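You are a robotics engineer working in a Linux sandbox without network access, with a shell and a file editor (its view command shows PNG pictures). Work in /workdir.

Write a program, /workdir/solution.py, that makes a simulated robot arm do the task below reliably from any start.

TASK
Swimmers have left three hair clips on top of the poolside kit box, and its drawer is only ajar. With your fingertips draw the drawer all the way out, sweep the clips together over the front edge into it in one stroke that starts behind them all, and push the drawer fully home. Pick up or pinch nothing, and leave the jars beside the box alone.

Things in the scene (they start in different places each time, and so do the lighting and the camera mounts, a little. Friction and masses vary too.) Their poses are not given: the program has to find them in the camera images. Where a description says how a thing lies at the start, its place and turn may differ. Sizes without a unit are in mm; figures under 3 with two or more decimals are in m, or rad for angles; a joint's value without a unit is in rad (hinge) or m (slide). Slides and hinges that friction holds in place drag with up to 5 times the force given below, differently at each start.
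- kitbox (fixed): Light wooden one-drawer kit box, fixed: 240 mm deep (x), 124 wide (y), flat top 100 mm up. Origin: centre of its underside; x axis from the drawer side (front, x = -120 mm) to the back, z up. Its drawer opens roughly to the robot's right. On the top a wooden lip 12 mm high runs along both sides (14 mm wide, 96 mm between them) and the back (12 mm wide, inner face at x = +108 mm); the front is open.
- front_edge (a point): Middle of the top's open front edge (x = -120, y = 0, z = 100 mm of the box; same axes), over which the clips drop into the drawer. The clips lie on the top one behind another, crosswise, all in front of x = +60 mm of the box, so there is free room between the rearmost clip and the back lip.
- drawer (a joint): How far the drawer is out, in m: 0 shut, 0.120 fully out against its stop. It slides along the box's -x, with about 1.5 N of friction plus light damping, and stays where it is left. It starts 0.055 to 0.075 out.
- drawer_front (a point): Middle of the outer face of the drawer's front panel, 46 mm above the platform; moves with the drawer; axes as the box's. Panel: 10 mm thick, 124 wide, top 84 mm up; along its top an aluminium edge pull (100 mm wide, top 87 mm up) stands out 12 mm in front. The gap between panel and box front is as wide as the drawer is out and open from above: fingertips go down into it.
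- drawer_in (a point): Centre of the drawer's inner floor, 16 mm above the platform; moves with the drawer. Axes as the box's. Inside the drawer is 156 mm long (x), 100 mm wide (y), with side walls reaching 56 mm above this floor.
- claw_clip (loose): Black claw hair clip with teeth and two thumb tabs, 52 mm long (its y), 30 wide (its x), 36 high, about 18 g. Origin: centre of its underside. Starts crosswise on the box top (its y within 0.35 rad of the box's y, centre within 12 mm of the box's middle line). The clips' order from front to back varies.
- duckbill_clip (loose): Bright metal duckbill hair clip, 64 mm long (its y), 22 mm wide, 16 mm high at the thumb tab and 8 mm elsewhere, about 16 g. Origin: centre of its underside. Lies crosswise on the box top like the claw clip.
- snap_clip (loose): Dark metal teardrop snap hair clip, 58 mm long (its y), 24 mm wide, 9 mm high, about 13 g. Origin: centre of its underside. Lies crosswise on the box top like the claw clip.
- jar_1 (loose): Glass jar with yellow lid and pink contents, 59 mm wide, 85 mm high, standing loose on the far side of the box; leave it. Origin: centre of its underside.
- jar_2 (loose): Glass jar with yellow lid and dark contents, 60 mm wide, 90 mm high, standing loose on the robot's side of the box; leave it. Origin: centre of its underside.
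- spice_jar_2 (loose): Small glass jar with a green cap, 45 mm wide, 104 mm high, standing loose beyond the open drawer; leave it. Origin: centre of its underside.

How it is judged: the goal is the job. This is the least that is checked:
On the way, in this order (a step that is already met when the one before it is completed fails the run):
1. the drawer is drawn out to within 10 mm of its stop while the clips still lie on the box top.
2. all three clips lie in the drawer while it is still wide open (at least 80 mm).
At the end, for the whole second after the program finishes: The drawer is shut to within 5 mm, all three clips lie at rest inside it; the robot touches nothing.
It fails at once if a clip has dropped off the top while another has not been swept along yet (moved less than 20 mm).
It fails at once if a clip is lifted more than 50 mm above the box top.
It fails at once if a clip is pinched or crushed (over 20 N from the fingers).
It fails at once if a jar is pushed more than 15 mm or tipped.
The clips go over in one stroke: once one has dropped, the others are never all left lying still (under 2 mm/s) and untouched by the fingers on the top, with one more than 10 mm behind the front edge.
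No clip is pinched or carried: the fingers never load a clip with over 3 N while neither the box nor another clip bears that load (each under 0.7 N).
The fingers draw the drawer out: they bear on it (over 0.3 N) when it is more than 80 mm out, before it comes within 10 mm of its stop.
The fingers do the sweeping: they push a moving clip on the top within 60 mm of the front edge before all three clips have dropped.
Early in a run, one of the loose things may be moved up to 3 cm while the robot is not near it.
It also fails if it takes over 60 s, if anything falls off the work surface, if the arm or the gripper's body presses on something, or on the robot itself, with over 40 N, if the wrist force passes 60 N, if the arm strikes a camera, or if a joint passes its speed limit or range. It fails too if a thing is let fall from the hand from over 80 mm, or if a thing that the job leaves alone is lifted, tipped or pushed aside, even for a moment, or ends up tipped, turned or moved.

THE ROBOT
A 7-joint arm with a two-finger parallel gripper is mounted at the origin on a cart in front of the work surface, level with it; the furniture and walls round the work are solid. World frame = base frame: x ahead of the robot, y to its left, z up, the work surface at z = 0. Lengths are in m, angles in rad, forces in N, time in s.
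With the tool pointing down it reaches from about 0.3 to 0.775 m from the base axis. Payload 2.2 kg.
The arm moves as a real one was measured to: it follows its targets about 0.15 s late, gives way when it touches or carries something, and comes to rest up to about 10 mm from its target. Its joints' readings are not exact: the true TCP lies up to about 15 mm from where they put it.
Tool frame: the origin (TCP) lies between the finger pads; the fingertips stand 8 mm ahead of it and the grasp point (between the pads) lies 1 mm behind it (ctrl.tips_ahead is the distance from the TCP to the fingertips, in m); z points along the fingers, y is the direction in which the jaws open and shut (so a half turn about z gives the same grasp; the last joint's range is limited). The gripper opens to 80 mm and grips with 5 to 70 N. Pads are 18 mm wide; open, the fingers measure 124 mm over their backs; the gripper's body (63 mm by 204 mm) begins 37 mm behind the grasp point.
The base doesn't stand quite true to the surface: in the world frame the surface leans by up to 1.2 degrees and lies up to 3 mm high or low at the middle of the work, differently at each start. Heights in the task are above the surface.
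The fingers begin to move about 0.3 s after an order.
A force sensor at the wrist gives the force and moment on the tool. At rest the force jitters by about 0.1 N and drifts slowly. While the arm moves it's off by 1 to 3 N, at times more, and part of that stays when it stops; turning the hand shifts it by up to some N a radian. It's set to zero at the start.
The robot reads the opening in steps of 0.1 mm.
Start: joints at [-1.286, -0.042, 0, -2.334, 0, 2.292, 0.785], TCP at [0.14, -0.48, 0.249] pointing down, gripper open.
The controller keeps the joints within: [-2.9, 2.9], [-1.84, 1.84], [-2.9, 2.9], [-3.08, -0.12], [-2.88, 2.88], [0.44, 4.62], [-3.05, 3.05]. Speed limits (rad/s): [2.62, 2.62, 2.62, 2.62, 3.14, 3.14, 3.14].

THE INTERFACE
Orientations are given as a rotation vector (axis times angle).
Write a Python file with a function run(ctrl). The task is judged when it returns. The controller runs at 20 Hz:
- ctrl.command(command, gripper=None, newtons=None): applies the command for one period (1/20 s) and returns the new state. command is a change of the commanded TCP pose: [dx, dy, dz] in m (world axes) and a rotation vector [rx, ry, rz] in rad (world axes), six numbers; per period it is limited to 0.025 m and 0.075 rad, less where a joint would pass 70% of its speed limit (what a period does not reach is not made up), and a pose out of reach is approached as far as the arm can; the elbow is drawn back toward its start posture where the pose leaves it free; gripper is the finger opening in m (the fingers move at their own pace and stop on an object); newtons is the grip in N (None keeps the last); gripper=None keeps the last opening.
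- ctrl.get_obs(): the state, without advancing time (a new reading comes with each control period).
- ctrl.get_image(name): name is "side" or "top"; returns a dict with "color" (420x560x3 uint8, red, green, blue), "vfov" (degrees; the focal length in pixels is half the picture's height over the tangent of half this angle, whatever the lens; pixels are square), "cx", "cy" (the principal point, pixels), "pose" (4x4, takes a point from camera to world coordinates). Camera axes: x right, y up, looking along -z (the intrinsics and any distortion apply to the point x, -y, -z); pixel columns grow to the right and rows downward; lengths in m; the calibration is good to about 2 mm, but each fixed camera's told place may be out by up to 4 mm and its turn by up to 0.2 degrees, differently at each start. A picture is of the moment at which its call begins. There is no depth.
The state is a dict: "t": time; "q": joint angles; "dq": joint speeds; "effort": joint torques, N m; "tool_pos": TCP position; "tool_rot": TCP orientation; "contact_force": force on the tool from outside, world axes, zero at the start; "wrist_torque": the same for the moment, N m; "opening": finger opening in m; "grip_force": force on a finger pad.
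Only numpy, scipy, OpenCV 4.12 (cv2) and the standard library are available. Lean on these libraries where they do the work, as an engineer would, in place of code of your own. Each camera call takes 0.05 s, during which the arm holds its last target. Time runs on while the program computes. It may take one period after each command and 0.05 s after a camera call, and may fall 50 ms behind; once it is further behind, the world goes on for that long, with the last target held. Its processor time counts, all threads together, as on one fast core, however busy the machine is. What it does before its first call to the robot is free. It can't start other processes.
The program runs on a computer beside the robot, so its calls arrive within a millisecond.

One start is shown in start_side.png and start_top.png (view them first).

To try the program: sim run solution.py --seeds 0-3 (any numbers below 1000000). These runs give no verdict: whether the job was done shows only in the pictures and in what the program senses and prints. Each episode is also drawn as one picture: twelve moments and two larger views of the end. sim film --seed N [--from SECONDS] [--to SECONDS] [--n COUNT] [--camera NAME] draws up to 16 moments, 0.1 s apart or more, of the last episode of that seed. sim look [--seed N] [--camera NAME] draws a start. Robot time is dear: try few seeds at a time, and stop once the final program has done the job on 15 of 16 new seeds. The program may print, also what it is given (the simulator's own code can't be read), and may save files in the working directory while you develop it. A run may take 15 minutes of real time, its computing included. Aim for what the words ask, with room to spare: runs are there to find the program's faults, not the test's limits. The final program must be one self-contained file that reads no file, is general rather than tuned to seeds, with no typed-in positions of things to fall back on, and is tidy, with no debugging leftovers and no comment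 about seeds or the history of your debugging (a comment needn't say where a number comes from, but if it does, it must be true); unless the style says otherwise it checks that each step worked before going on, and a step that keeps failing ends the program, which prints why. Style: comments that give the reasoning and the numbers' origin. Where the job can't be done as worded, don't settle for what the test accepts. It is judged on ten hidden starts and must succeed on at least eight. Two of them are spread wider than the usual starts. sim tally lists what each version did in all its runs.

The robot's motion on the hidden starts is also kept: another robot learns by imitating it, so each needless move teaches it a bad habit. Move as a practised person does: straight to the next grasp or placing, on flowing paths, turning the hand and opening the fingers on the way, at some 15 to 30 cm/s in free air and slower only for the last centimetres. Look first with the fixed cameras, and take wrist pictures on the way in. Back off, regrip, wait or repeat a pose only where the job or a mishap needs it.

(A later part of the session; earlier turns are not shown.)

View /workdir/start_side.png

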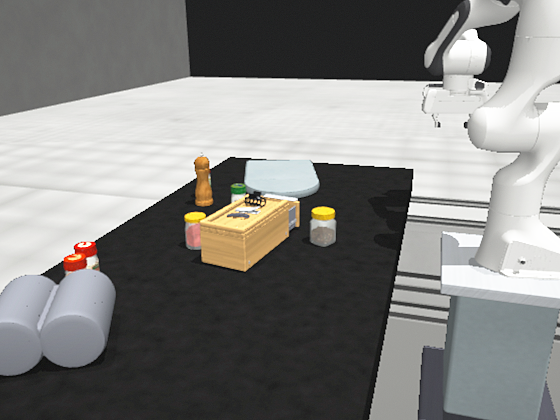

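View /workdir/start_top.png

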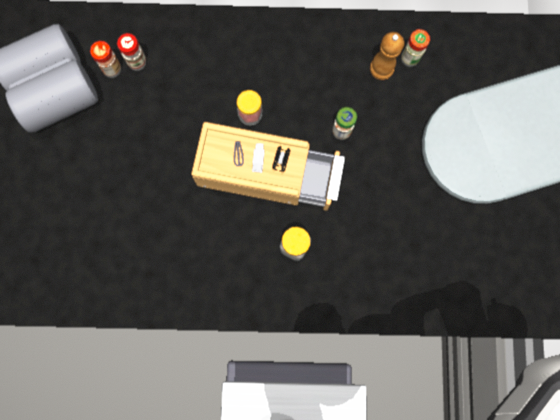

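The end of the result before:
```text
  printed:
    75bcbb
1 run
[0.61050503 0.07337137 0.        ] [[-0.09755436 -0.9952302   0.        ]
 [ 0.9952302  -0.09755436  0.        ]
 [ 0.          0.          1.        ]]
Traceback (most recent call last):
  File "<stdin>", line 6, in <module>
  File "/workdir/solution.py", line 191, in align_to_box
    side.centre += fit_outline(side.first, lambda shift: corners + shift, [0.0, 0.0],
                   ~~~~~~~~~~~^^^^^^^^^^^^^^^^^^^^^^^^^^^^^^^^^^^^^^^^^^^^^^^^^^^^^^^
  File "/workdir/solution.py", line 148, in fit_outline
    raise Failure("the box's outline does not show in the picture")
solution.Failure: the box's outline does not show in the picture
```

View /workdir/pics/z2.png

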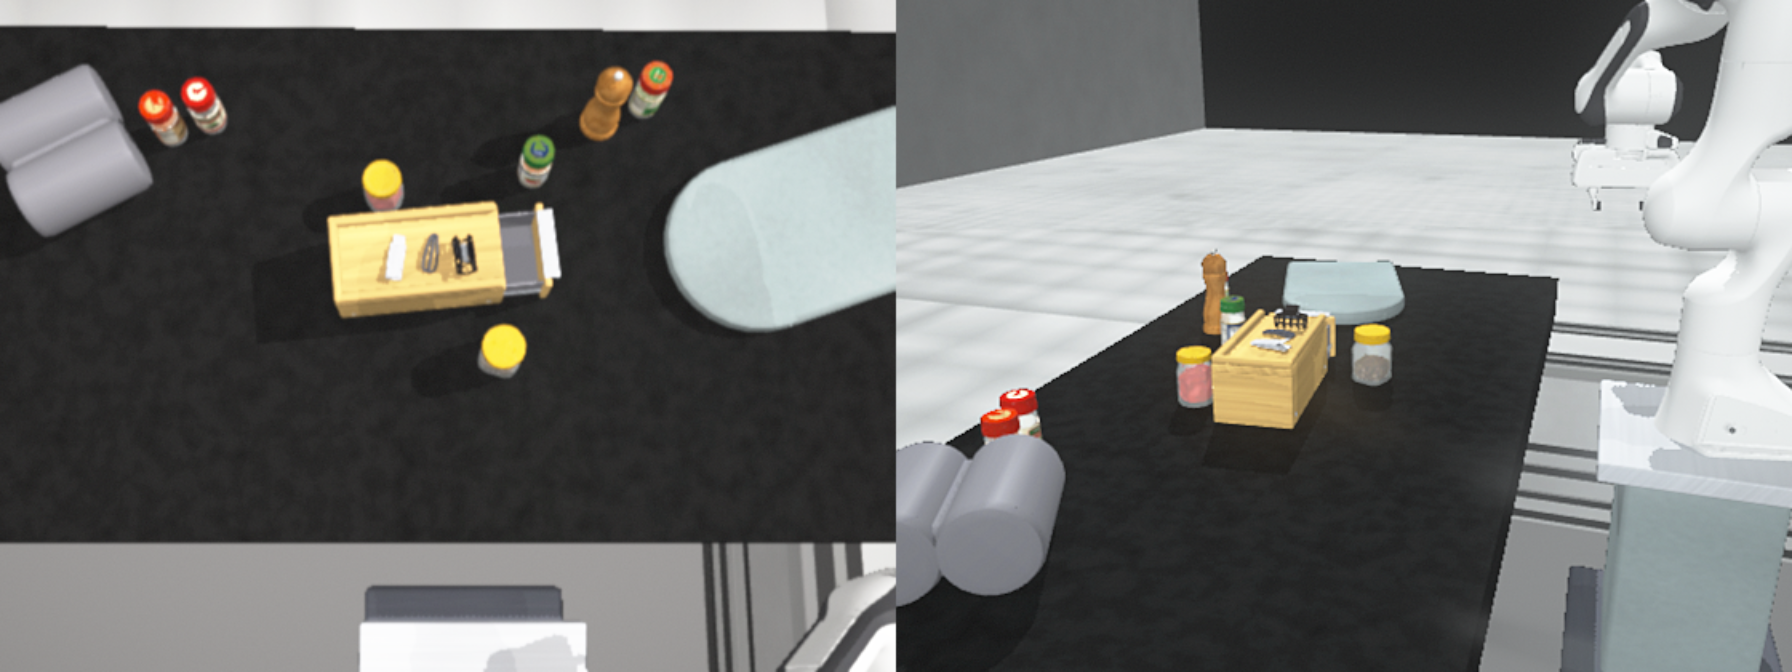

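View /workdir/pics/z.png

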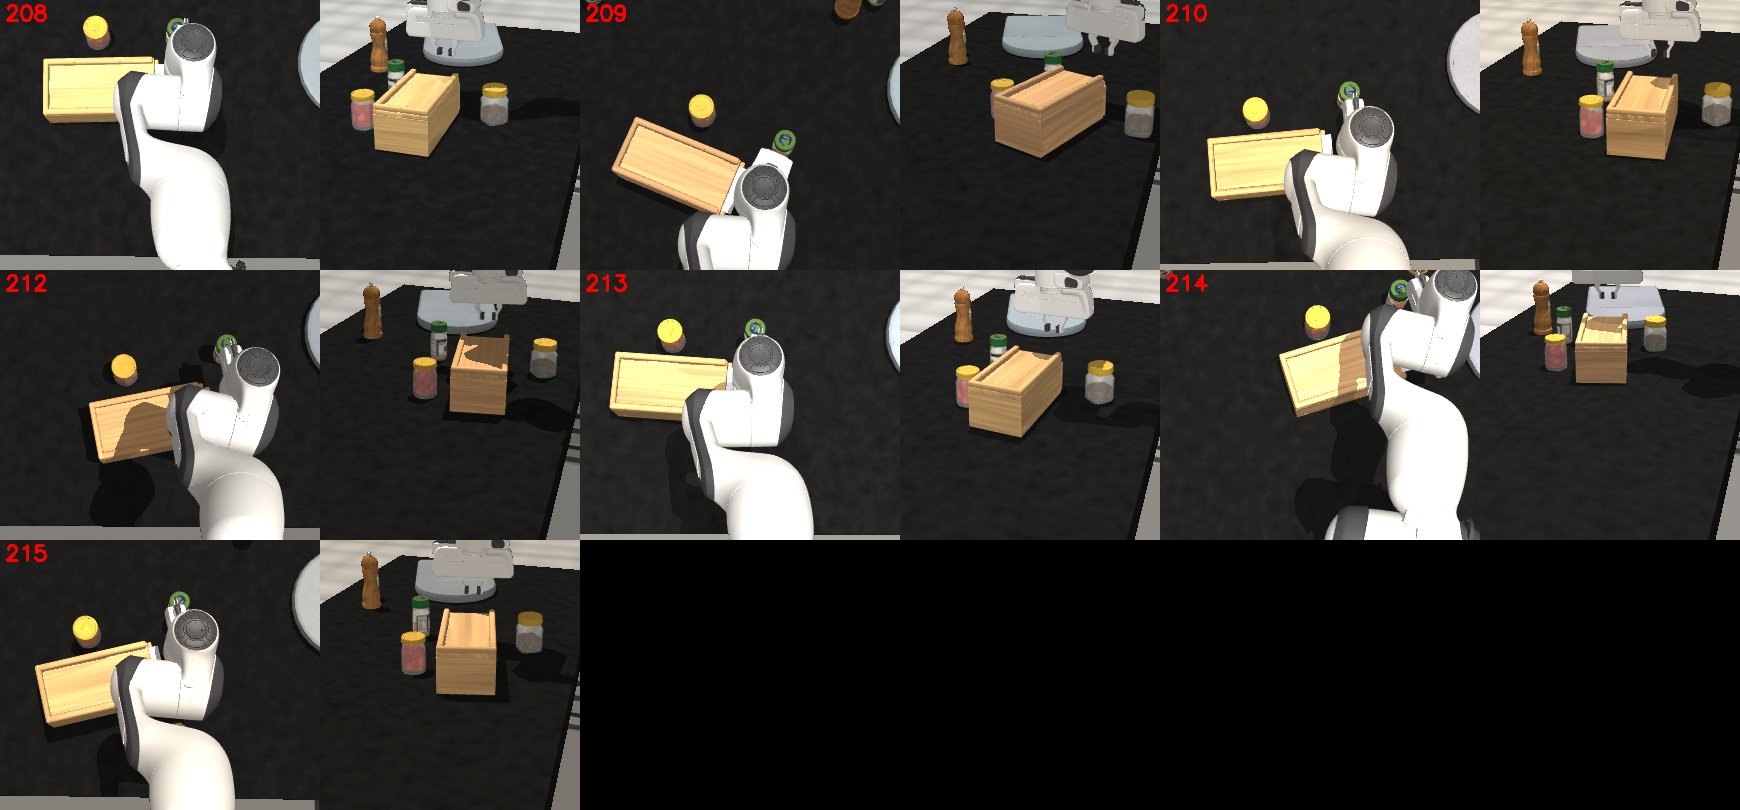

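```bash
cd /workdir; python3 - <<'E'
import pickle,cv2,numpy as np
import solution as S
from solution import *
ls=S.least_squares
def L(f,g,**k):
    r=ls(f,g,**k);print(g,'->',r.x,r.nfev,r.status,len(r.fun),np.percentile(f(np.array(g,float)),[10,50,90]),np.median(abs(r.fun)));return r
S.least_squares=L
d=pickle.load(open('data/s12.pkl','rb'))
top=Camera(d['top']);b=find_box(top)
side=Camera(d['side']);c=side.project(b.to_world(BOX_CORNERS));print(outline(c))
try:align_to_box(side,b)
except Failure as e:print(e)
E
```

```text
[0.6319620013237, 0.07638061046600342, np.float64(1.6655768318312445)] -> [0.62302254 0.07463426 1.66786488] 9 2 60 [-3.05  -0.375  0.275] 0.36544966406864887
[0.62302254 0.07463426 1.66786488] -> [0.61050503 0.07337137 1.66850609] 9 2 58 [-3.25 -0.25  0.25] 0.2668385919694316
(array([[287.22116313, 195.67766542],
       [286.92012199, 233.41318817],
       [267.96580605, 271.45375047],
       [218.18374397, 266.64530188],
       [216.34406326, 223.75631199],
       [243.52530553, 192.74153744]]), array([[ -0.30104114,  37.73552275],
       [-18.95431594,  38.0405623 ],
       [-49.78206207,  -4.80844859],
       [ -1.83968071, -42.88898989],
       [ 27.18124227, -31.01477455],
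       [ 43.6958576 ,   2.93612798]]), array([[ 0.99996818,  0.00797741],
       [ 0.89504716,  0.4459715 ],
       [-0.09614254,  0.99536758],
       [-0.99908132,  0.0428546 ],
       [-0.75205595, -0.65909926],
       [ 0.06704347, -0.99775006]]))
the box's outline does not show in the picture
```

```bash
cd /workdir; python3 - <<'E'
import pickle,cv2,numpy as np
from solution import *
d=pickle.load(open('data/s12.pkl','rb'))
top=Camera(d['top']);hsv=cv2.cvtColor(top.first,cv2.COLOR_RGB2HSV);o=[]
for s in (15,30,50,75,100):
    w=cv2.morphologyEx(cv2.inRange(hsv,(10,s,110),(36,175,255)),cv2.MORPH_OPEN,np.ones((3,3)))
    o.append(cv2.cvtColor(w,8)[90:220,190:370])
    for p in cv2.findContours(w,0,2)[0]:
        r=cv2.minAreaRect(top.on_plane(p[:,0],.1)[:,:2].astype(np.float32))
        if max(r[1])>.15:print(s,np.round(r[0],3),np.round(r[1],3))
v=top.first[...,::-1].copy();b=find_box(top)
cv2.polylines(v,[outline(top.project(b.to_world(BOX_CORNERS)))[0].round().astype(np.int32)],True,(0,0,255));o.append(v[90:220,190:370])
cv2.imwrite('pics/z2.png',cv2.resize(np.vstack([np.hstack(o[:3]),np.hstack(o[3:])]),None,fx=3,fy=3))
E
```

View /workdir/pics/z2.png

```text
15 [0.654 0.077] [0.15  0.243]
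30 [0.654 0.077] [0.149 0.243]
50 [0.654 0.078] [0.149 0.243]
75 [0.653 0.078] [0.148 0.243]
100 [0.632 0.076] [0.106 0.24 ]
100 [0.715 0.083] [0.023 0.24 ]
```

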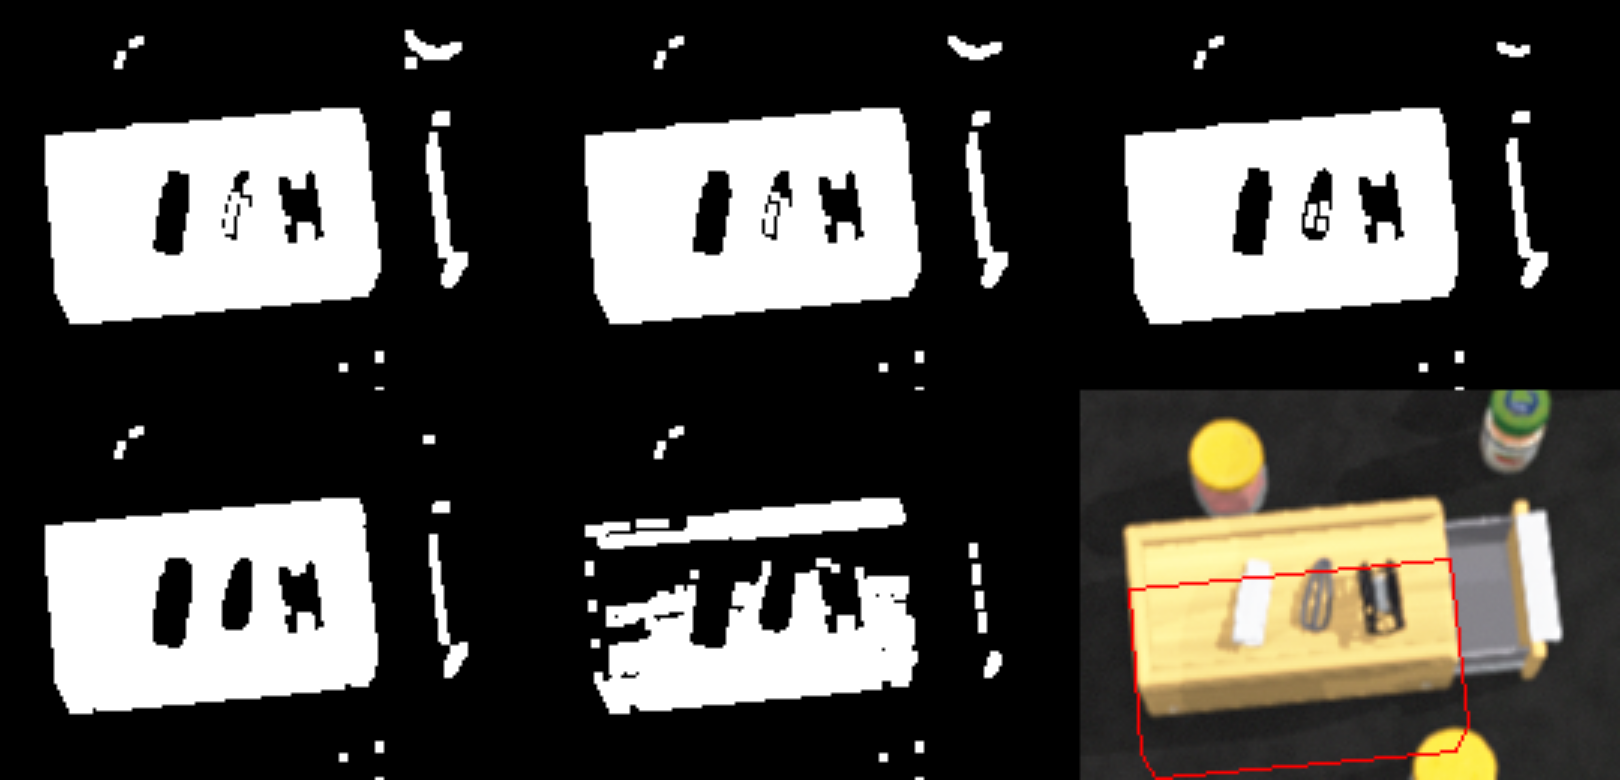

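```bash
cd /workdir; python3 - <<'E'
s=open('solution.py').read()
a=s.index("            rim = top.on_plane(patch"); b=s.index("    # The drawer opens to the robot's right")
s=s[:a]+'''            # The outline runs over top and bottom edges alike, so it centres at mid-height.
            rim = top.on_plane(patch[:, 0], BOX_CORNERS[:, 2].mean())
            rectangle = cv2.minAreaRect(rim[:, :2].astype(np.float32))
            excess = sorted(rectangle[1], reverse=True) - np.ptp(BOX_CORNERS, axis=0)[:2]
            if np.all((excess > -0.010) & (excess < 0.045)):  # a wall in view adds up to 3 cm
                rectangles.append(rectangle)
    if not rectangles:
        raise Failure("no box in the top picture")
    # Too high a limit leaves only part of the box, so the largest is taken.
    (x, y), (length, width), angle = max(rectangles, key=lambda r: np.prod(r[1]))
'''+s[b:]
s=s.replace("len(edge) < count / 3","len(edge) < count / 2")
open('solution.py','w').write(s)
E
sed -i 's/range(12)/range(13)/' st.py; python3 st.py; python3 - <<'E'
import pickle,glob,cv2,numpy as np
import solution as S
from solution import *
src=open('solution.py').read().replace("        if len(edge) < count / 2:","        print(round(len(edge)/count,2),end=' ')\n        if len(edge) < count / 2:").replace("                rectangles.append(rectangle)","                rectangles.append(rectangle); EX.append(excess)")
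G={'EX':[]};exec(src,G)
for i in range(13):
    d=pickle.load(open(f'data/s{i}.pkl','rb'));top=G['Camera'](d['top']);b=G['find_box'](top);sd=G['Camera'](d['side']);c=sd.centre.copy();G['align_to_box'](sd,b)
    print(b.origin[:2].round(4),(sd.centre-c).round(1),(np.max(G['EX'],0)*1e3).round(),drawer_out(top,b).round(3),len(clips_on_top(top,top.first,b)));G['EX'].clear()
E
```

```text
[0.55, 0.55, 0.55] [ 0.4  0.1  0.2  0.   0.  40.   1.   1. ] []
[0.7, 0.7, 0.7] [ 0.   0.1  0.1  0.   0.   4.  10.   0. ] []
[1.1, 1.1, 1.1] [0.4 0.3 0.2 0.1 1.  1.  2.  1. ] []
[1.2, 1.2, 1.2] [ 0.7  0.7  0.4  0.3  1.  65.  22.   1. ] []
[1, 0.95, 0.85] [1.1 3.9 1.  0.8 4.  5.  8.  1. ] []
[0.9, 0.95, 1.08] [0.3 0.2 0.1 0.1 1.  2.  4.  2. ] [(5, 'no box in the top picture')]
[1, 0.97, 0.92] [1.  3.6 0.9 0.7 3.  4.  2.  1. ] []
1.0 1.0 1.0 0.99 [0.5683 0.0452] [1.5 0.2] [14. 22.] 0.07 3
1.0 1.0 1.0 1.0 [0.5395 0.0468] [-0.1 -3.1] [11. 18.] 0.067 3
1.0 1.0 1.0 1.0 [0.5741 0.0713] [-0.8  0.5] [14. 22.] 0.058 3
1.0 1.0 1.0 1.0 [0.4537 0.1171] [-0.2 -1.2] [12. 13.] 0.071 3
1.0 1.0 0.98 0.96 [0.519  0.2157] [-1.3 -2.3] [16. 12.] 0.062 3
1.0 1.0 0.96 0.96 [0.4967 0.0911] [ 0.1 -2.2] [13. 17.] 0.056 3
1.0 1.0 1.0 0.98 [0.5441 0.1058] [ 0.7 -2.3] [14. 20.] 0.065 3
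1.0 1.0 1.0 1.0 [0.4873 0.1094] [ 0.7 -2.7] [14. 15.] 0.066 3
1.0 1.0 1.0 1.0 [0.4429 0.1168] [ 0.8 -4.4] [13. 15.] 0.066 3
1.0 1.0 1.0 1.0 [ 0.5052 -0.0088] [0.6 1.2] [12. 14.] 0.059 3
1.0 1.0 1.0 0.98 [0.4952 0.0011] [ 0.  -1.2] [12. 19.] 0.06 3
1.0 1.0 1.0 0.98 [0.6179 0.0418] [-5.1 -1.9] [12. 27.] 0.065 3
1.0 1.0 1.0 1.0 [0.6609 0.0783] [ 0.1 -1.6] [12. 31.] 0.058 3
```

```bash
cd /workdir; sed -i 's/a wall in view adds up to 3 cm/a wall in view adds some 3 cm/' solution.py; sim run solution.py --seeds 211 | grep -v -e drawn -e printed; sim run solution.py --seeds 300-307 | grep -v -e drawn -e printed; python3 e.py 300 307
```

View /workdir/pics/z.png

```text
seed 211: ran (14.4 s)
  peaks (forces smoothed over 0.04 s; joint_speed as a share of its limit): {'wrist_N': 14.74, 'joint_speed': 0.26}
    Done: the top is clear and the drawer is home.
1 run
seed 300: ran (1.4 s)
  peaks (forces smoothed over 0.04 s; joint_speed as a share of its limit): {'wrist_N': 0.09, 'joint_speed': 0.0}
    Stopped: no box in the top picture.
seed 301: ran (13.9 s)
  peaks (forces smoothed over 0.04 s; joint_speed as a share of its limit): {'wrist_N': 16.85, 'joint_speed': 0.33}
    Done: the top is clear and the drawer is home.
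seed 302: ran (14.3 s)
  peaks (forces smoothed over 0.04 s; joint_speed as a share of its limit): {'wrist_N': 13.88, 'joint_speed': 0.24}
    Done: the top is clear and the drawer is home.
seed 303: ran (14.35 s)
  peaks (forces smoothed over 0.04 s; joint_speed as a share of its limit): {'wrist_N': 13.42, 'joint_speed': 0.29}
    Done: the top is clear and the drawer is home.
seed 304: ran (13.65 s)
  peaks (forces smoothed over 0.04 s; joint_speed as a share of its limit): {'wrist_N': 17.83, 'joint_speed': 0.28}
    Done: the top is clear and the drawer is home.
seed 305: ran (14.35 s)
  peaks (forces smoothed over 0.04 s; joint_speed as a share of its limit): {'wrist_N': 18.9, 'joint_speed': 0.29}
    Done: the top is clear and the drawer is home.
seed 306: ran (14.2 s)
  peaks (forces smoothed over 0.04 s; joint_speed as a share of its limit): {'wrist_N': 18.23, 'joint_speed': 0.25}
    Done: the top is clear and the drawer is home.
seed 307: ran (14.4 s)
  peaks (forces smoothed over 0.04 s; joint_speed as a share of its limit): {'wrist_N': 18.66, 'joint_speed': 0.26}
    Done: the top is clear and the drawer is home.
8 run
```

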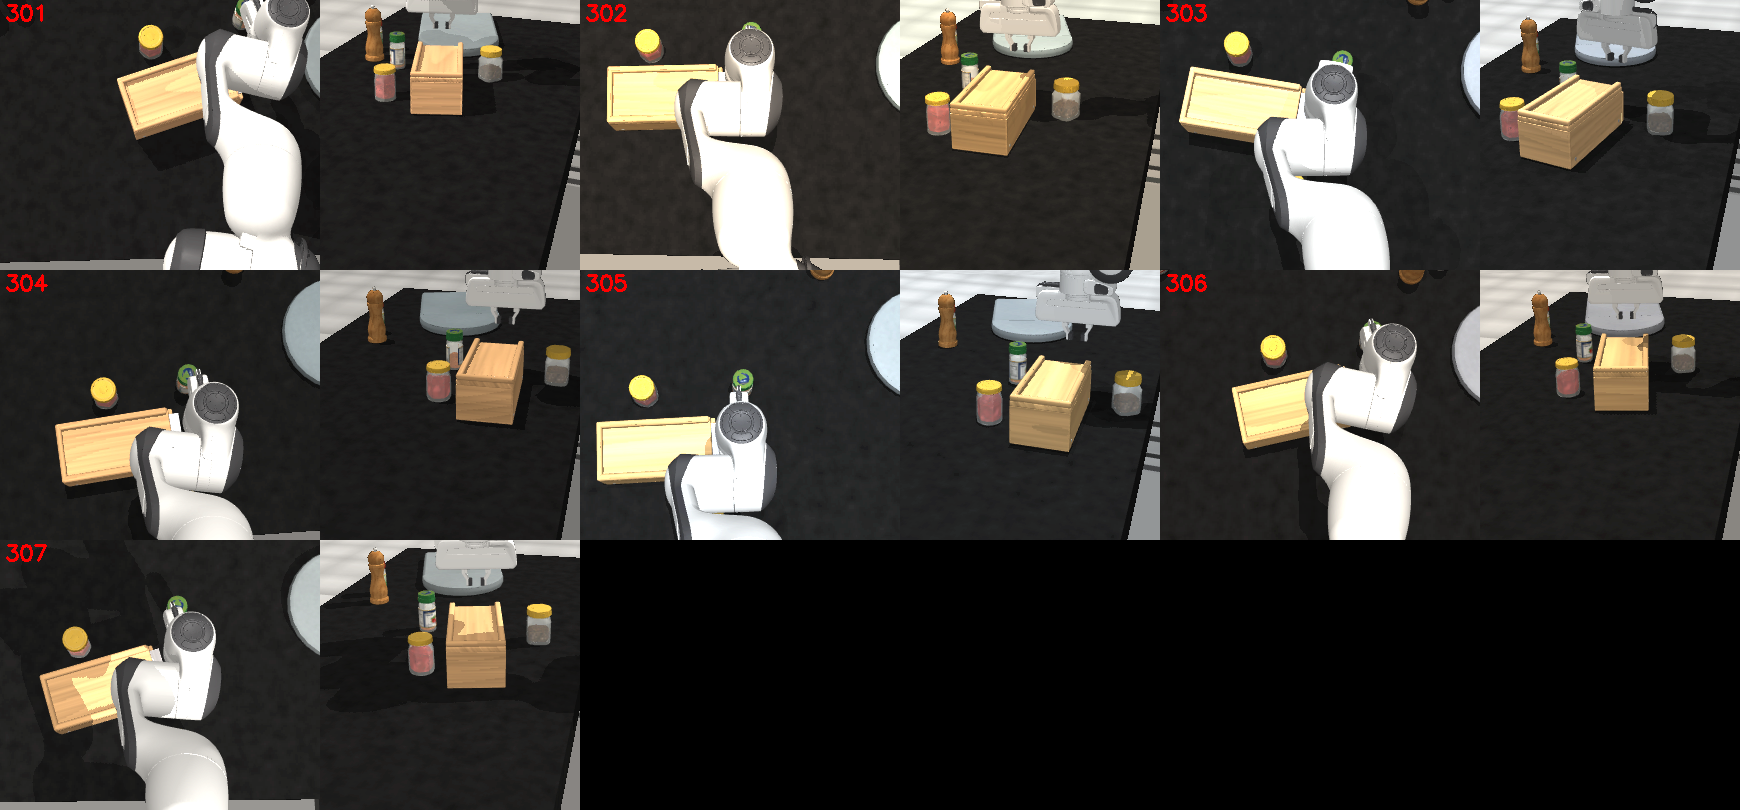

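```bash
cd /workdir; sim run cap.py --seeds 300 | tail -2; mv $(ls -t data/*.pkl | head -1) data/s13.pkl
python3 - <<'E'
import pickle,cv2,numpy as np
from solution import *
d=pickle.load(open('data/s13.pkl','rb'))
top=Camera(d['top']);hsv=cv2.cvtColor(top.first,cv2.COLOR_RGB2HSV);o=[]
for s in (15,30,50,75,100):
    w=cv2.morphologyEx(cv2.inRange(hsv,(10,s,110),(36,175,255)),cv2.MORPH_OPEN,np.ones((3,3)))
    o.append(cv2.cvtColor(w,8))
    for p in cv2.findContours(w,0,2)[0]:
        r=cv2.minAreaRect(top.on_plane(p[:,0],.056)[:,:2].astype(np.float32))
        if max(r[1])>.15:print(s,np.round(r[0],3),np.round(r[1],3))
o.append(top.first[...,::-1])
cv2.imwrite('pics/z2.png',np.vstack([np.hstack(o[:3]),np.hstack(o[3:])]))
E
mkdir -p looks; time (for s in $(seq 400 479); do f=$(sim look --seed $s --camera top | sed 's/picture: //'); mv $f looks/$s.png; done); ls looks | wc -l; python3 -c "import cv2;print(cv2.imread('looks/400.png').shape)"
```

View /workdir/pics/z2.png

```text
    de841b
1 run
15 [ 0.175 -0.36 ] [0.021 0.164]
15 [ 0.163 -0.488] [0.071 0.189]
15 [ 0.176 -0.424] [0.09  0.167]
15 [0.176 0.176] [0.167 0.984]
15 [0.657 0.058] [0.257 0.26 ]
15 [1.055 0.649] [0.194 0.046]
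30 [0.657 0.058] [0.257 0.26 ]
50 [0.659 0.058] [0.254 0.258]
75 [0.659 0.058] [0.253 0.258]
100 [0.66  0.059] [0.253 0.258]
80
(420, 560, 3)

real	2m1.051s
user	0m2.241s
sys	0m0.532s
```

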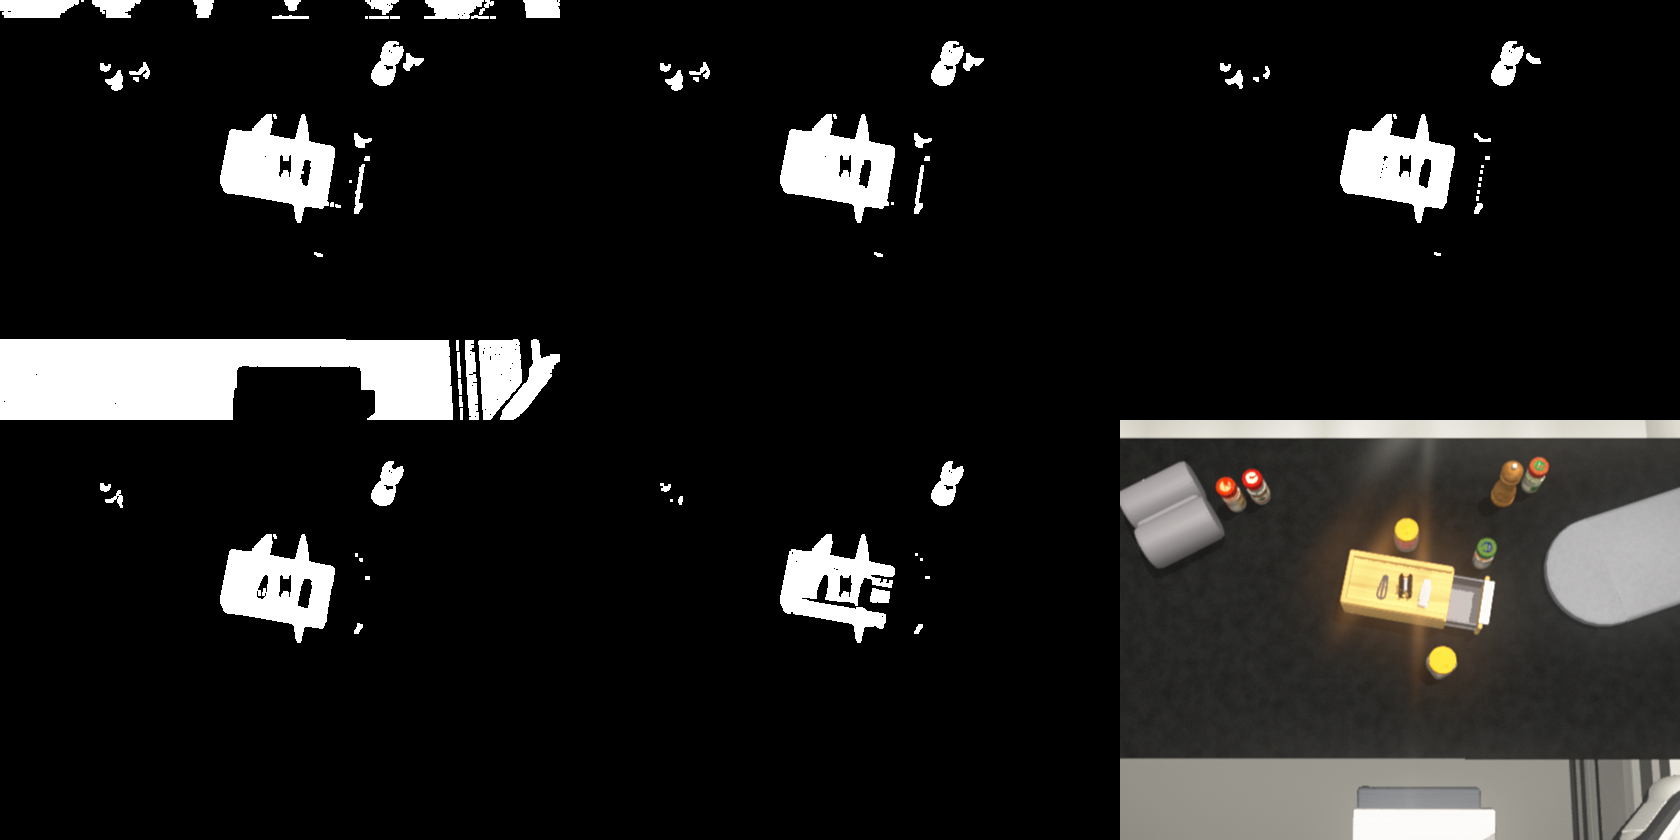

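```bash
cd /workdir; python3 - <<'E'
s=open('solution.py').read()
a=s.index("def find_box"); b=s.index("def align_to_box")
s=s[:a]+'''def find_box(top):
    """Search the table for the box-sized rectangle that stands out most as bright wood.

    Matching the whole shape needs no colour threshold, so it copes with bleaching
    light, a tinted floor, and glare that joins the box to the jars.
    """
    # Seen from above, the outline runs over top and bottom edges alike: it centres at
    # mid-height, and the walls in view make it about 15 mm larger than the box.
    z, step = BOX_CORNERS[:, 2].mean(), 0.005
    half_size = (np.ptp(BOX_CORNERS, axis=0)[:2] + 0.015) / 2
    xs, ys = np.arange(0.2, 0.95, step), np.arange(-0.6, 0.6, step)  # all that is in reach
    view = plan_view(top, top.first, Box(0, 0, 0), xs, ys, z)
    wood = np.clip(warmth(view) / 30, 0, 1) * view[..., 0] / 255
    grid = np.dstack(np.meshgrid(*2 * [step * np.arange(-34, 35)]))
    best_score, best_pose = 0.0, None
    # The drawer opens to the robot's right, so the box's x axis points left: 0 < yaw < pi.
    for yaw in np.radians(np.arange(0, 180, 4)):
        beyond = (np.abs(grid @ Box(0, 0, yaw).axes[:2, :2]) - half_size).max(axis=2)
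        inside, around = beyond < 0, (beyond >= 0) & (beyond < 0.020)
        score = cv2.filter2D(wood, -1, inside / inside.sum() - around / around.sum())
        _, peak, _, (column, row) = cv2.minMaxLoc(score)
        if peak > best_score:
            best_score, best_pose = peak, [xs[column], ys[row], yaw]
    if best_score < 0.25:  # a perfect match scores 1
        raise Failure("no box in the top picture")
    return Box(*fit_outline(top.first, lambda p: top.project(Box(*p).to_world(BOX_CORNERS)),
                            best_pose))


'''+s[b:]
open('solution.py','w').write(s)
E
sed -i 's/range(13)/range(14)/' st.py; python3 st.py; cat > lk.py <<'E'
import pickle,glob,cv2,numpy as np,time
src=open('solution.py').read().replace("        if len(edge) < count / 2:","        LOG.append(len(edge)/count)\n        if len(edge) < count / 2:").replace("    if best_score < 0.25","    LOG.append(best_score);GUESS[:]=best_pose\n    if best_score < 0.25").replace("    if np.median(np.abs(fit.fun)) >","    LOG.append(np.median(np.abs(fit.fun)))\n    if np.median(np.abs(fit.fun)) >")
LOG=[];GUESS=[];exec(src)
D=[pickle.load(open(f'data/s{i}.pkl','rb')) for i in range(14)]
nom=dict(D[0]['top']);P=np.mean([d['top']['pose'] for d in D],0);P[:3,:3]=Rotation.from_matrix(P[:3,:3]).as_matrix();nom['pose']=P
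shots=[(f's{i}',d['top']) for i,d in enumerate(D)]+[(f[6:9],dict(nom,color=cv2.imread(f)[...,::-1].copy())) for f in sorted(glob.glob('looks/*.png'))]
o=[];A=[]
for n,s in shots:
    LOG.clear();t=time.process_time();top=Camera(s)
    try:
        b=find_box(top);t=time.process_time()-t;c=clips_on_top(top,top.first,b);out=drawer_out(top,b)
    except Failure as e: print(n,e,LOG);continue
    A.append(LOG[:4]+[np.linalg.norm(b.origin[:2]-GUESS[:2])*1e3,out*1e3,c[0][0]*1e3 if c else -999,*b.origin[:2],np.arctan2(b.axes[1,0],b.axes[0,0]),t])
    if len(c)!=3 or n in('s12','s13'):print(n,b.origin.round(4),(np.array(c)*1e3).round().tolist())
    if n in('s13',):sd=Camera(D[13]['side']);c0=sd.centre.copy();align_to_box(sd,b);print(sd.centre-c0,LOG)
    v=plan_view(top,top.first,b,np.arange(-.24,.14,.002),np.arange(-.09,.1,.002),.1)[...,::-1].copy()
    cv2.rectangle(v,(60,14),(180,76),(0,0,255));x=int((.24+PULL_X-out)/.002);cv2.line(v,(x,25),(x,65),(0,255,0))
    for x,y in c:cv2.circle(v,(int((x+.24)/.002),int((y+.09)/.002)),2,(255,0,0),-1)
    cv2.putText(v,n,(0,92),0,.4,(0,255,255));o.append(v)
np.set_printoptions(precision=2,suppress=True,linewidth=200);print(np.min(A,0),np.max(A,0),sep='\n')
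while len(o)%8:o.append(o[0]*0)
cv2.imwrite('pics/z2.png',np.vstack([np.hstack(o[i:i+8]) for i in range(0,len(o),8)]))
E
python3 lk.py
```

View /workdir/pics/z2.png

```text
[0.55, 0.55, 0.55] [ 0.5  0.1  0.2  0.   0.  55.  22.   1. ] []
[0.7, 0.7, 0.7] [ 0.1  0.1  0.1  0.   0.   4.  10.   0. ] []
[1.1, 1.1, 1.1] [ 0.7  3.3  0.7  0.6  3.  53.  22.   1. ] []
[1.2, 1.2, 1.2] [ 0.6  2.9  0.5  0.6  2.  65.  22.   2. ] []
[1, 0.95, 0.85] [ 1.1  3.7  1.   0.7  4.  97.  11.   2. ] []
[0.9, 0.95, 1.08] [ 0.4  0.4  0.2  0.1  1.  65.   8.   2. ] []
[1, 0.97, 0.92] [ 0.1  0.2  0.1  0.1  0.  55.  22.   1. ] []
s12 [0.6609 0.0783 0.    ] [[46.0, 3.0], [-7.0, 3.0], [-53.0, 9.0]]
s13 [0.6429 0.0579 0.    ] [[43.0, 19.0], [-10.0, -3.0], [-52.0, 9.0]]
[ 0.69940443 -2.70540302] [0.502145528793335, 1.0, 1.0, np.float64(0.23820174732660604), 1.0, 1.0, np.float64(0.2363465090504917)]
428 [0.5636 0.1035 0.    ] [[40.0, -22.0], [36.0, 4.0], [1.0, 9.0], [-46.0, -3.0]]
429 [ 0.5759 -0.0452  0.    ] [[-12.0, -2.0], [-47.0, -5.0]]
432 [0.5589 0.0358 0.    ] [[46.0, -3.0], [-15.0, -11.0]]
449 [0.5655 0.0195 0.    ] [[44.0, -6.0], [-8.0, -5.0]]
450 [0.5903 0.0648 0.    ] [[-6.0, 9.0], [-59.0, -2.0]]
452 [0.5102 0.1764 0.    ] [[46.0, 3.0], [-10.0, -5.0]]
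453 [0.5084 0.0468 0.    ] [[32.0, -3.0], [-58.0, -3.0]]
474 [0.6493 0.0509 0.    ] [[38.0, -11.0], [-56.0, -1.0]]
476 [0.5573 0.1356 0.    ] [[-8.0, -5.0], [-53.0, -8.0]]
478 [0.5166 0.242  0.    ] [[39.0, -5.0], [-12.0, -11.0]]
[  0.45   0.98   0.99   0.2    2.61  54.   -12.     0.44  -0.05   1.16   0.09]
[ 0.84  1.    1.    0.95 14.57 81.   50.    0.69  0.24  1.92  0.12]
```

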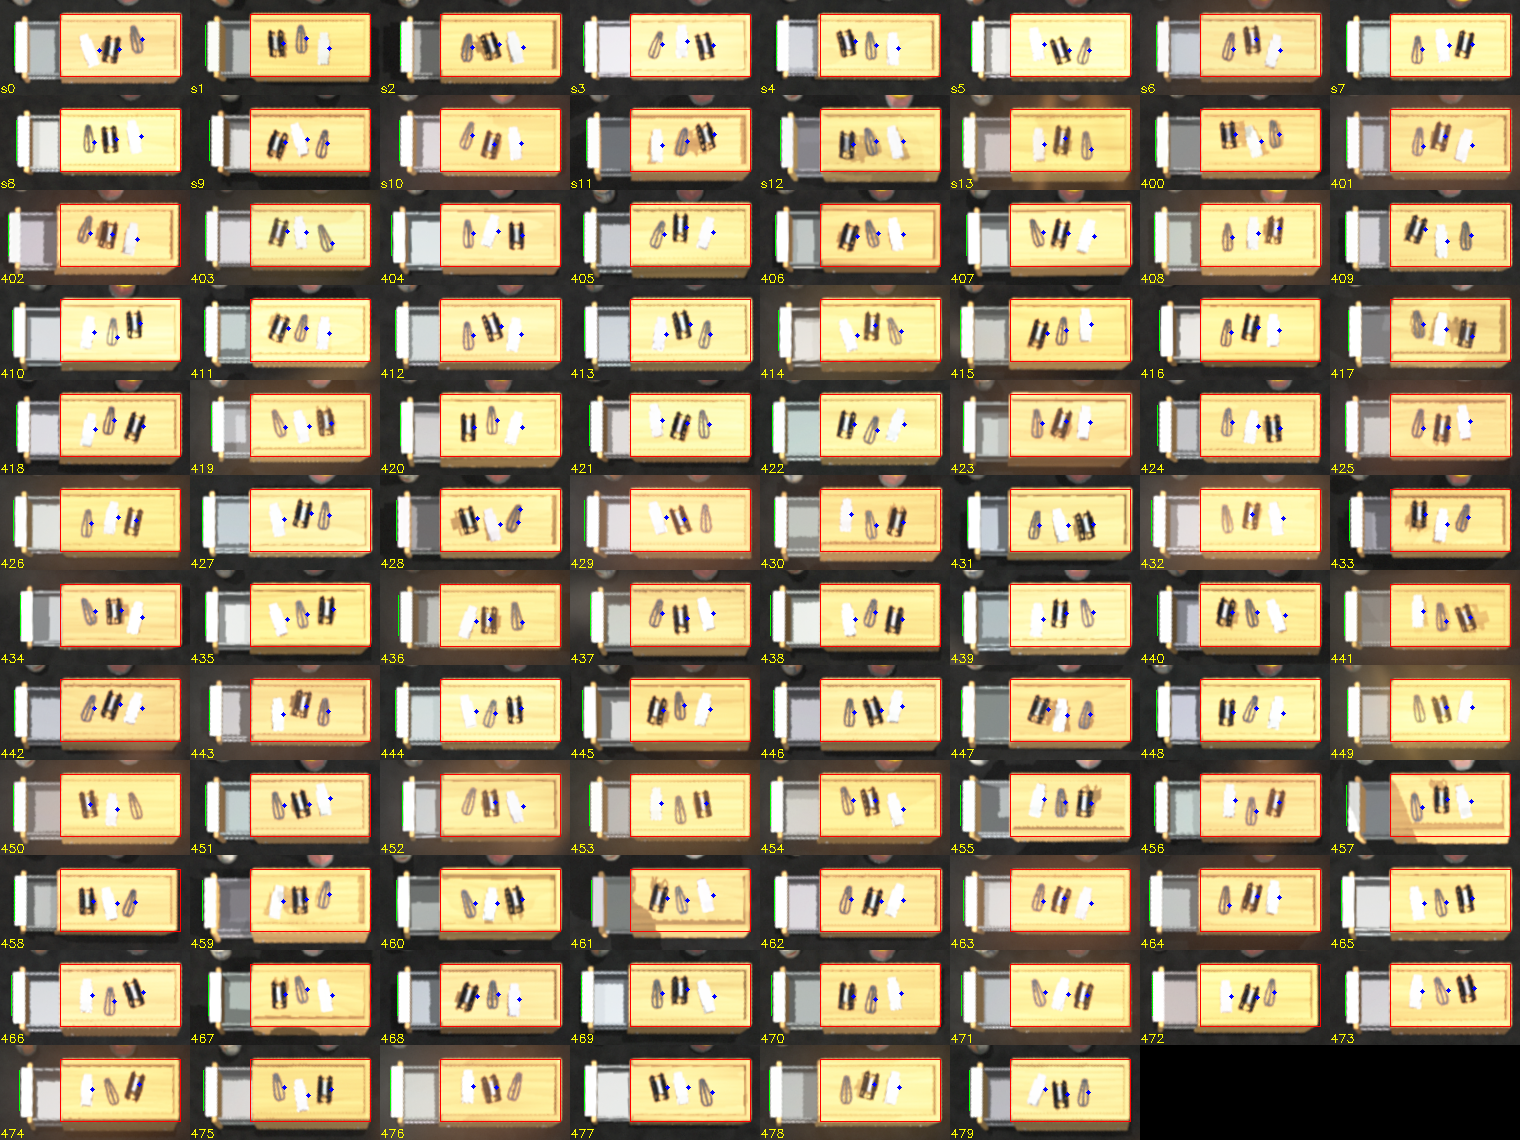

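```bash
cd /workdir; python3 - <<'E'
s=open('solution.py').read()
a=s.index("    # Clips are grey. Their thin"); b=s.index("    marks = cv2.morphologyEx(marks, cv2.MORPH_CLOSE")
s=s[:a]+'''    wood_tint = np.percentile(tint, 70)
    # Clips are grey, but thin dark wires blur into the wood and keep some of its tint.
    # Shade is never less tinted than the lit wood, which tells it from such a wire.
    thin_dark = cv2.morphologyEx(view[..., 0], cv2.MORPH_BLACKHAT, np.ones((11, 11))) > 35
    sure = (tint < 0.45 * wood_tint) | (thin_dark & (tint < 0.85 * wood_tint))
    likely = sure | (thin_dark & (tint < max(wood_tint, 0.38)))
    marks = ndimage.binary_propagation(sure, mask=likely).astype(np.uint8)
'''+s[b:]
open('solution.py','w').write(s)
E
python3 lk.py; python3 st2.py; awk 'length>100' solution.py
```

```text
s12 [0.6609 0.0783 0.    ] [[46.0, 3.0], [-7.0, 2.0], [-53.0, 9.0]]
s13 [0.6429 0.0579 0.    ] [[44.0, 10.0], [-9.0, -3.0], [-52.0, 9.0]]
[ 0.69940443 -2.70540302] [0.502145528793335, 1.0, 1.0, np.float64(0.23820174732660604), 1.0, 1.0, np.float64(0.2363465090504917)]
432 [0.5589 0.0358 0.    ] [[46.0, -3.0], [-15.0, -11.0]]
[ 0.45  0.98  0.99  0.2   2.61 54.   29.    0.44 -0.05  1.16  0.1 ]
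[ 0.84  1.    1.    0.95 14.57 81.   51.    0.69  0.24  1.92  0.12]
data/r_618_42.pkl [(3, 0), (3, 0), (3, 0), (3, 0), (3, 0), (3, 0)]
data/r_454_117.pkl [(3, 0), (3, 0), (3, 0), (3, 0), (3, 0), (3, 0)]
data/r_544_106.pkl [(3, 0), (3, 0), (3, 0), (3, 0), (3, 0), (3, 0)]
data/r_444_117.pkl [(2, 0), (2, 0), (2, 0), (2, 0), (2, 0), (2, 0)]
data/r_521_215.pkl [(3, 0), (3, 0), (3, 0), (3, 0), (3, 0), (3, 0)]
data/r_498_91.pkl [(4, 0), (3, 0), (3, 0), (3, 0), (3, 0), (3, 0)]
data/r_488_109.pkl [(3, 0), (3, 0), (3, 0), (3, 0), (3, 0), (3, 0)]
data/r_506_-9.pkl [(3, 0), (3, 0), (3, 0), (3, 0), (3, 0), (3, 0)]
data/r_495_1.pkl [(3, 0), (3, 0), (3, 0), (3, 0), (3, 0), (3, 0)]
```

```bash
cd /workdir; sim run solution.py --seeds 300 | grep -v -e drawn -e printed; sim run solution.py --seeds 500-507 | grep -v -e drawn -e printed; python3 e.py 500 507
```

View /workdir/pics/z.png

```text
seed 300: ran (13.97 s, 0.07 s of it while the program computed)
  peaks (forces smoothed over 0.04 s; joint_speed as a share of its limit): {'wrist_N': 16.12, 'joint_speed': 0.27}
    Done: the top is clear and the drawer is home.
1 run
seed 500: ran (14.52 s, 0.07 s of it while the program computed)
  peaks (forces smoothed over 0.04 s; joint_speed as a share of its limit): {'wrist_N': 12.11, 'joint_speed': 0.25}
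    Done: the top is clear and the drawer is home.
seed 501: ran (14.37 s, 0.07 s of it while the program computed)
  peaks (forces smoothed over 0.04 s; joint_speed as a share of its limit): {'wrist_N': 15.58, 'joint_speed': 0.31}
    Done: the top is clear and the drawer is home.
seed 502: ran (14.22 s, 0.07 s of it while the program computed)
  peaks (forces smoothed over 0.04 s; joint_speed as a share of its limit): {'wrist_N': 14.84, 'joint_speed': 0.25}
    Done: the top is clear and the drawer is home.
seed 503: ran (13.77 s, 0.07 s of it while the program computed)
  peaks (forces smoothed over 0.04 s; joint_speed as a share of its limit): {'wrist_N': 15.94, 'joint_speed': 0.23}
    Done: the top is clear and the drawer is home.
seed 504: ran (14.03 s, 0.08 s of it while the program computed)
  peaks (forces smoothed over 0.04 s; joint_speed as a share of its limit): {'wrist_N': 19.24, 'joint_speed': 0.28}
    Done: the top is clear and the drawer is home.
seed 505: ran (14.87 s, 0.07 s of it while the program computed)
  peaks (forces smoothed over 0.04 s; joint_speed as a share of its limit): {'wrist_N': 16.18, 'joint_speed': 0.25}
    Done: the top is clear and the drawer is home.
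seed 506: ran (14.37 s, 0.07 s of it while the program computed)
  peaks (forces smoothed over 0.04 s; joint_speed as a share of its limit): {'wrist_N': 14.14, 'joint_speed': 0.29}
    Done: the top is clear and the drawer is home.
seed 507: ran (13.97 s, 0.07 s of it while the program computed)
  peaks (forces smoothed over 0.04 s; joint_speed as a share of its limit): {'wrist_N': 17.63, 'joint_speed': 0.25}
    Done: the top is clear and the drawer is home.
8 run
```

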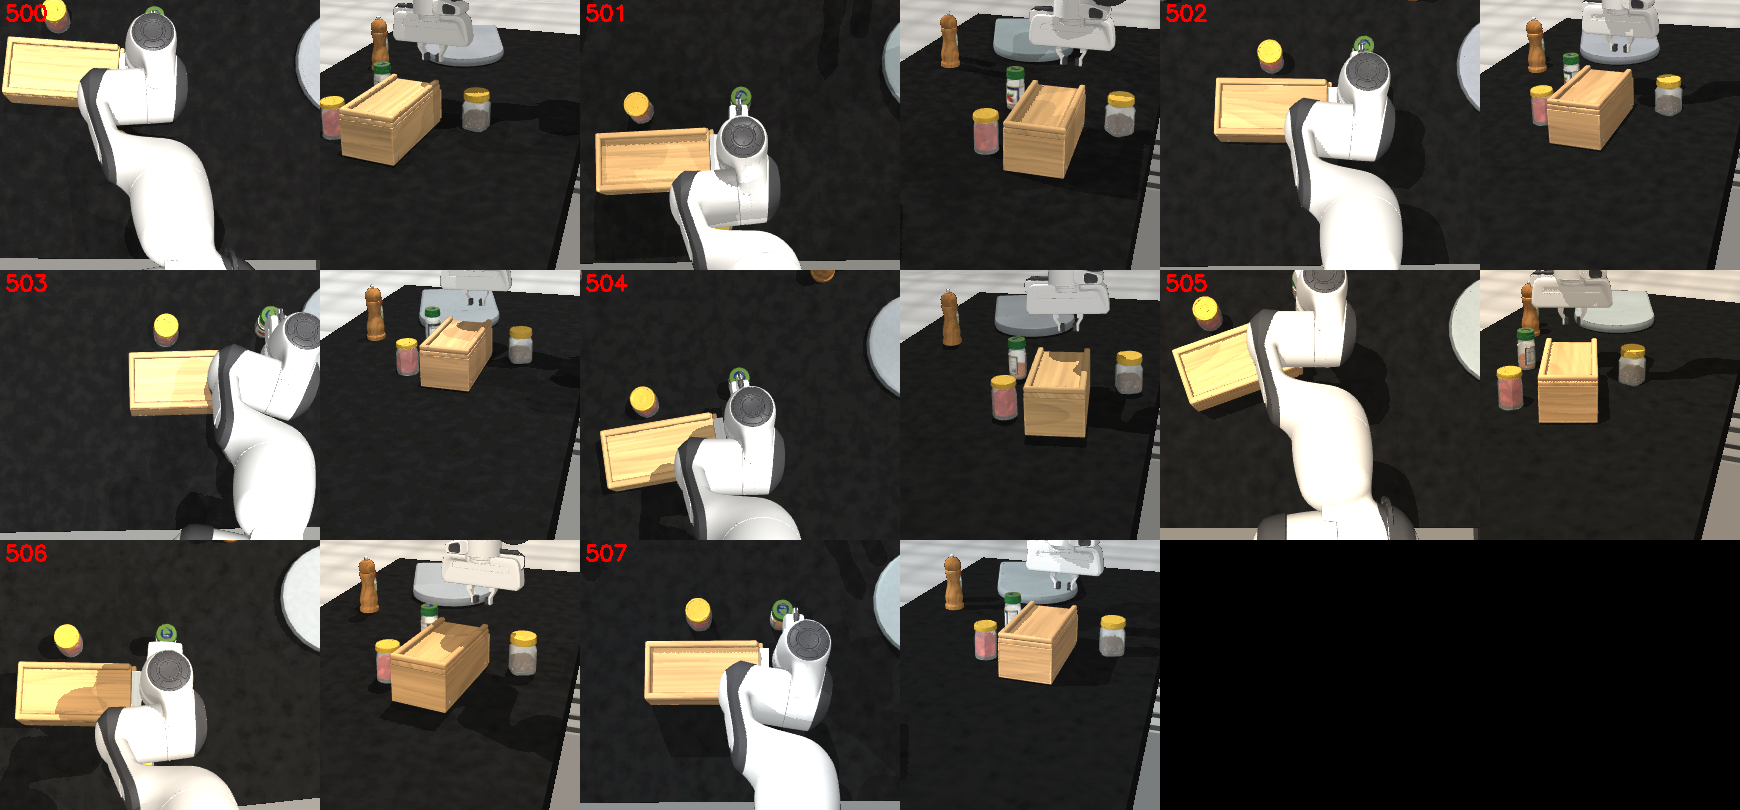

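```bash
cd /workdir; sim run solution.py --seeds 508-515 | grep -v -e drawn -e printed; python3 e.py 508 515; sim tally | tail -5
```

View /workdir/pics/z.png

```text
seed 508: ran (14.37 s, 0.07 s of it while the program computed)
  peaks (forces smoothed over 0.04 s; joint_speed as a share of its limit): {'wrist_N': 15.95, 'joint_speed': 0.29}
    Done: the top is clear and the drawer is home.
seed 509: ran (14.32 s, 0.07 s of it while the program computed)
  peaks (forces smoothed over 0.04 s; joint_speed as a share of its limit): {'wrist_N': 17.26, 'joint_speed': 0.25}
    Done: the top is clear and the drawer is home.
seed 510: ran (14.31 s, 0.06 s of it while the program computed)
  peaks (forces smoothed over 0.04 s; joint_speed as a share of its limit): {'wrist_N': 13.96, 'joint_speed': 0.25}
    Done: the top is clear and the drawer is home.
seed 511: ran (14.22 s, 0.07 s of it while the program computed)
  peaks (forces smoothed over 0.04 s; joint_speed as a share of its limit): {'wrist_N': 16.89, 'joint_speed': 0.25}
    Done: the top is clear and the drawer is home.
seed 512: ran (14.17 s, 0.07 s of it while the program computed)
  peaks (forces smoothed over 0.04 s; joint_speed as a share of its limit): {'wrist_N': 14.86, 'joint_speed': 0.28}
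    Done: the top is clear and the drawer is home.
seed 513: ran (13.87 s, 0.07 s of it while the program computed)
  peaks (forces smoothed over 0.04 s; joint_speed as a share of its limit): {'wrist_N': 17.9, 'joint_speed': 0.29}
    Done: the top is clear and the drawer is home.
seed 514: ran (14.66 s, 0.06 s of it while the program computed)
  peaks (forces smoothed over 0.04 s; joint_speed as a share of its limit): {'wrist_N': 16.71, 'joint_speed': 0.26}
    Done: the top is clear and the drawer is home.
seed 515: ran (13.52 s, 0.07 s of it while the program computed)
  peaks (forces smoothed over 0.04 s; joint_speed as a share of its limit): {'wrist_N': 18.8, 'joint_speed': 0.3}
    Done: the top is clear and the drawer is home.
8 run
version 9, solution.py: 10 runs, on seeds 100-109; peak wrist force 21 N, highest fall 54 mm, largest shift of a thing to be left alone 0 mm
version 10, solution.py: 16 runs, on seeds 200-215; peak wrist force 20 N, highest fall 50 mm, largest shift of a thing to be left alone 0 mm
version 11, cap.py: 2 runs, on seeds 211,300; peak wrist force 0 N, highest fall 0 mm, largest shift of a thing to be left alone 0 mm
version 12, solution.py: 9 runs, on seeds 211,300-307; peak wrist force 19 N, highest fall 48 mm, largest shift of a thing to be left alone 0 mm
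version 13, solution.py as it stands: 17 runs, on seeds 300,500-515; peak wrist force 19 N, highest fall 52 mm, largest shift of a thing to be left alone 0 mm
```

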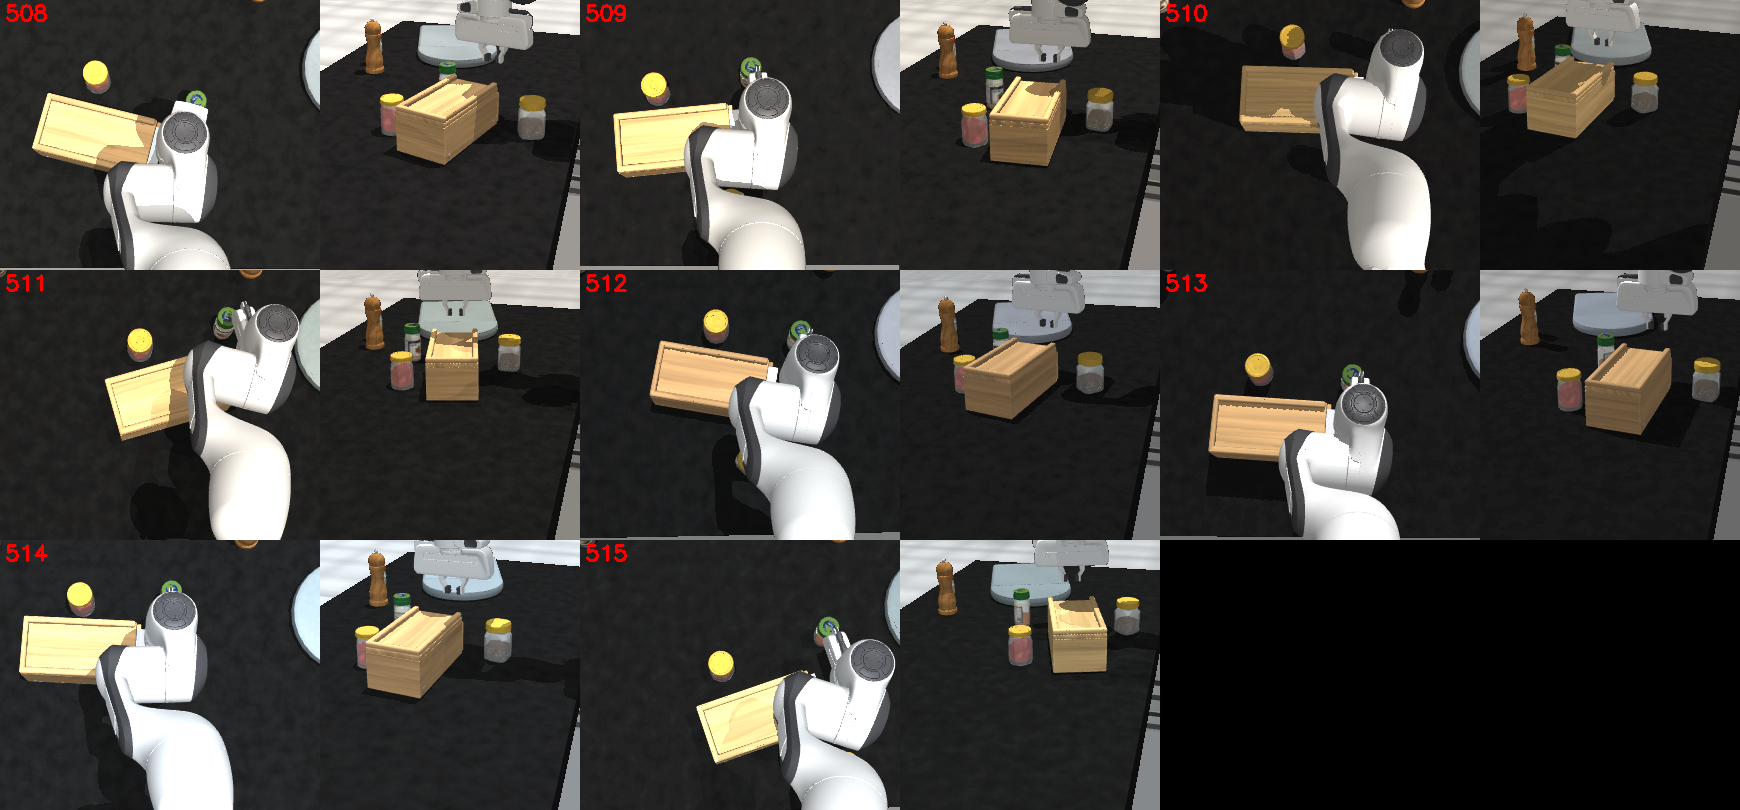

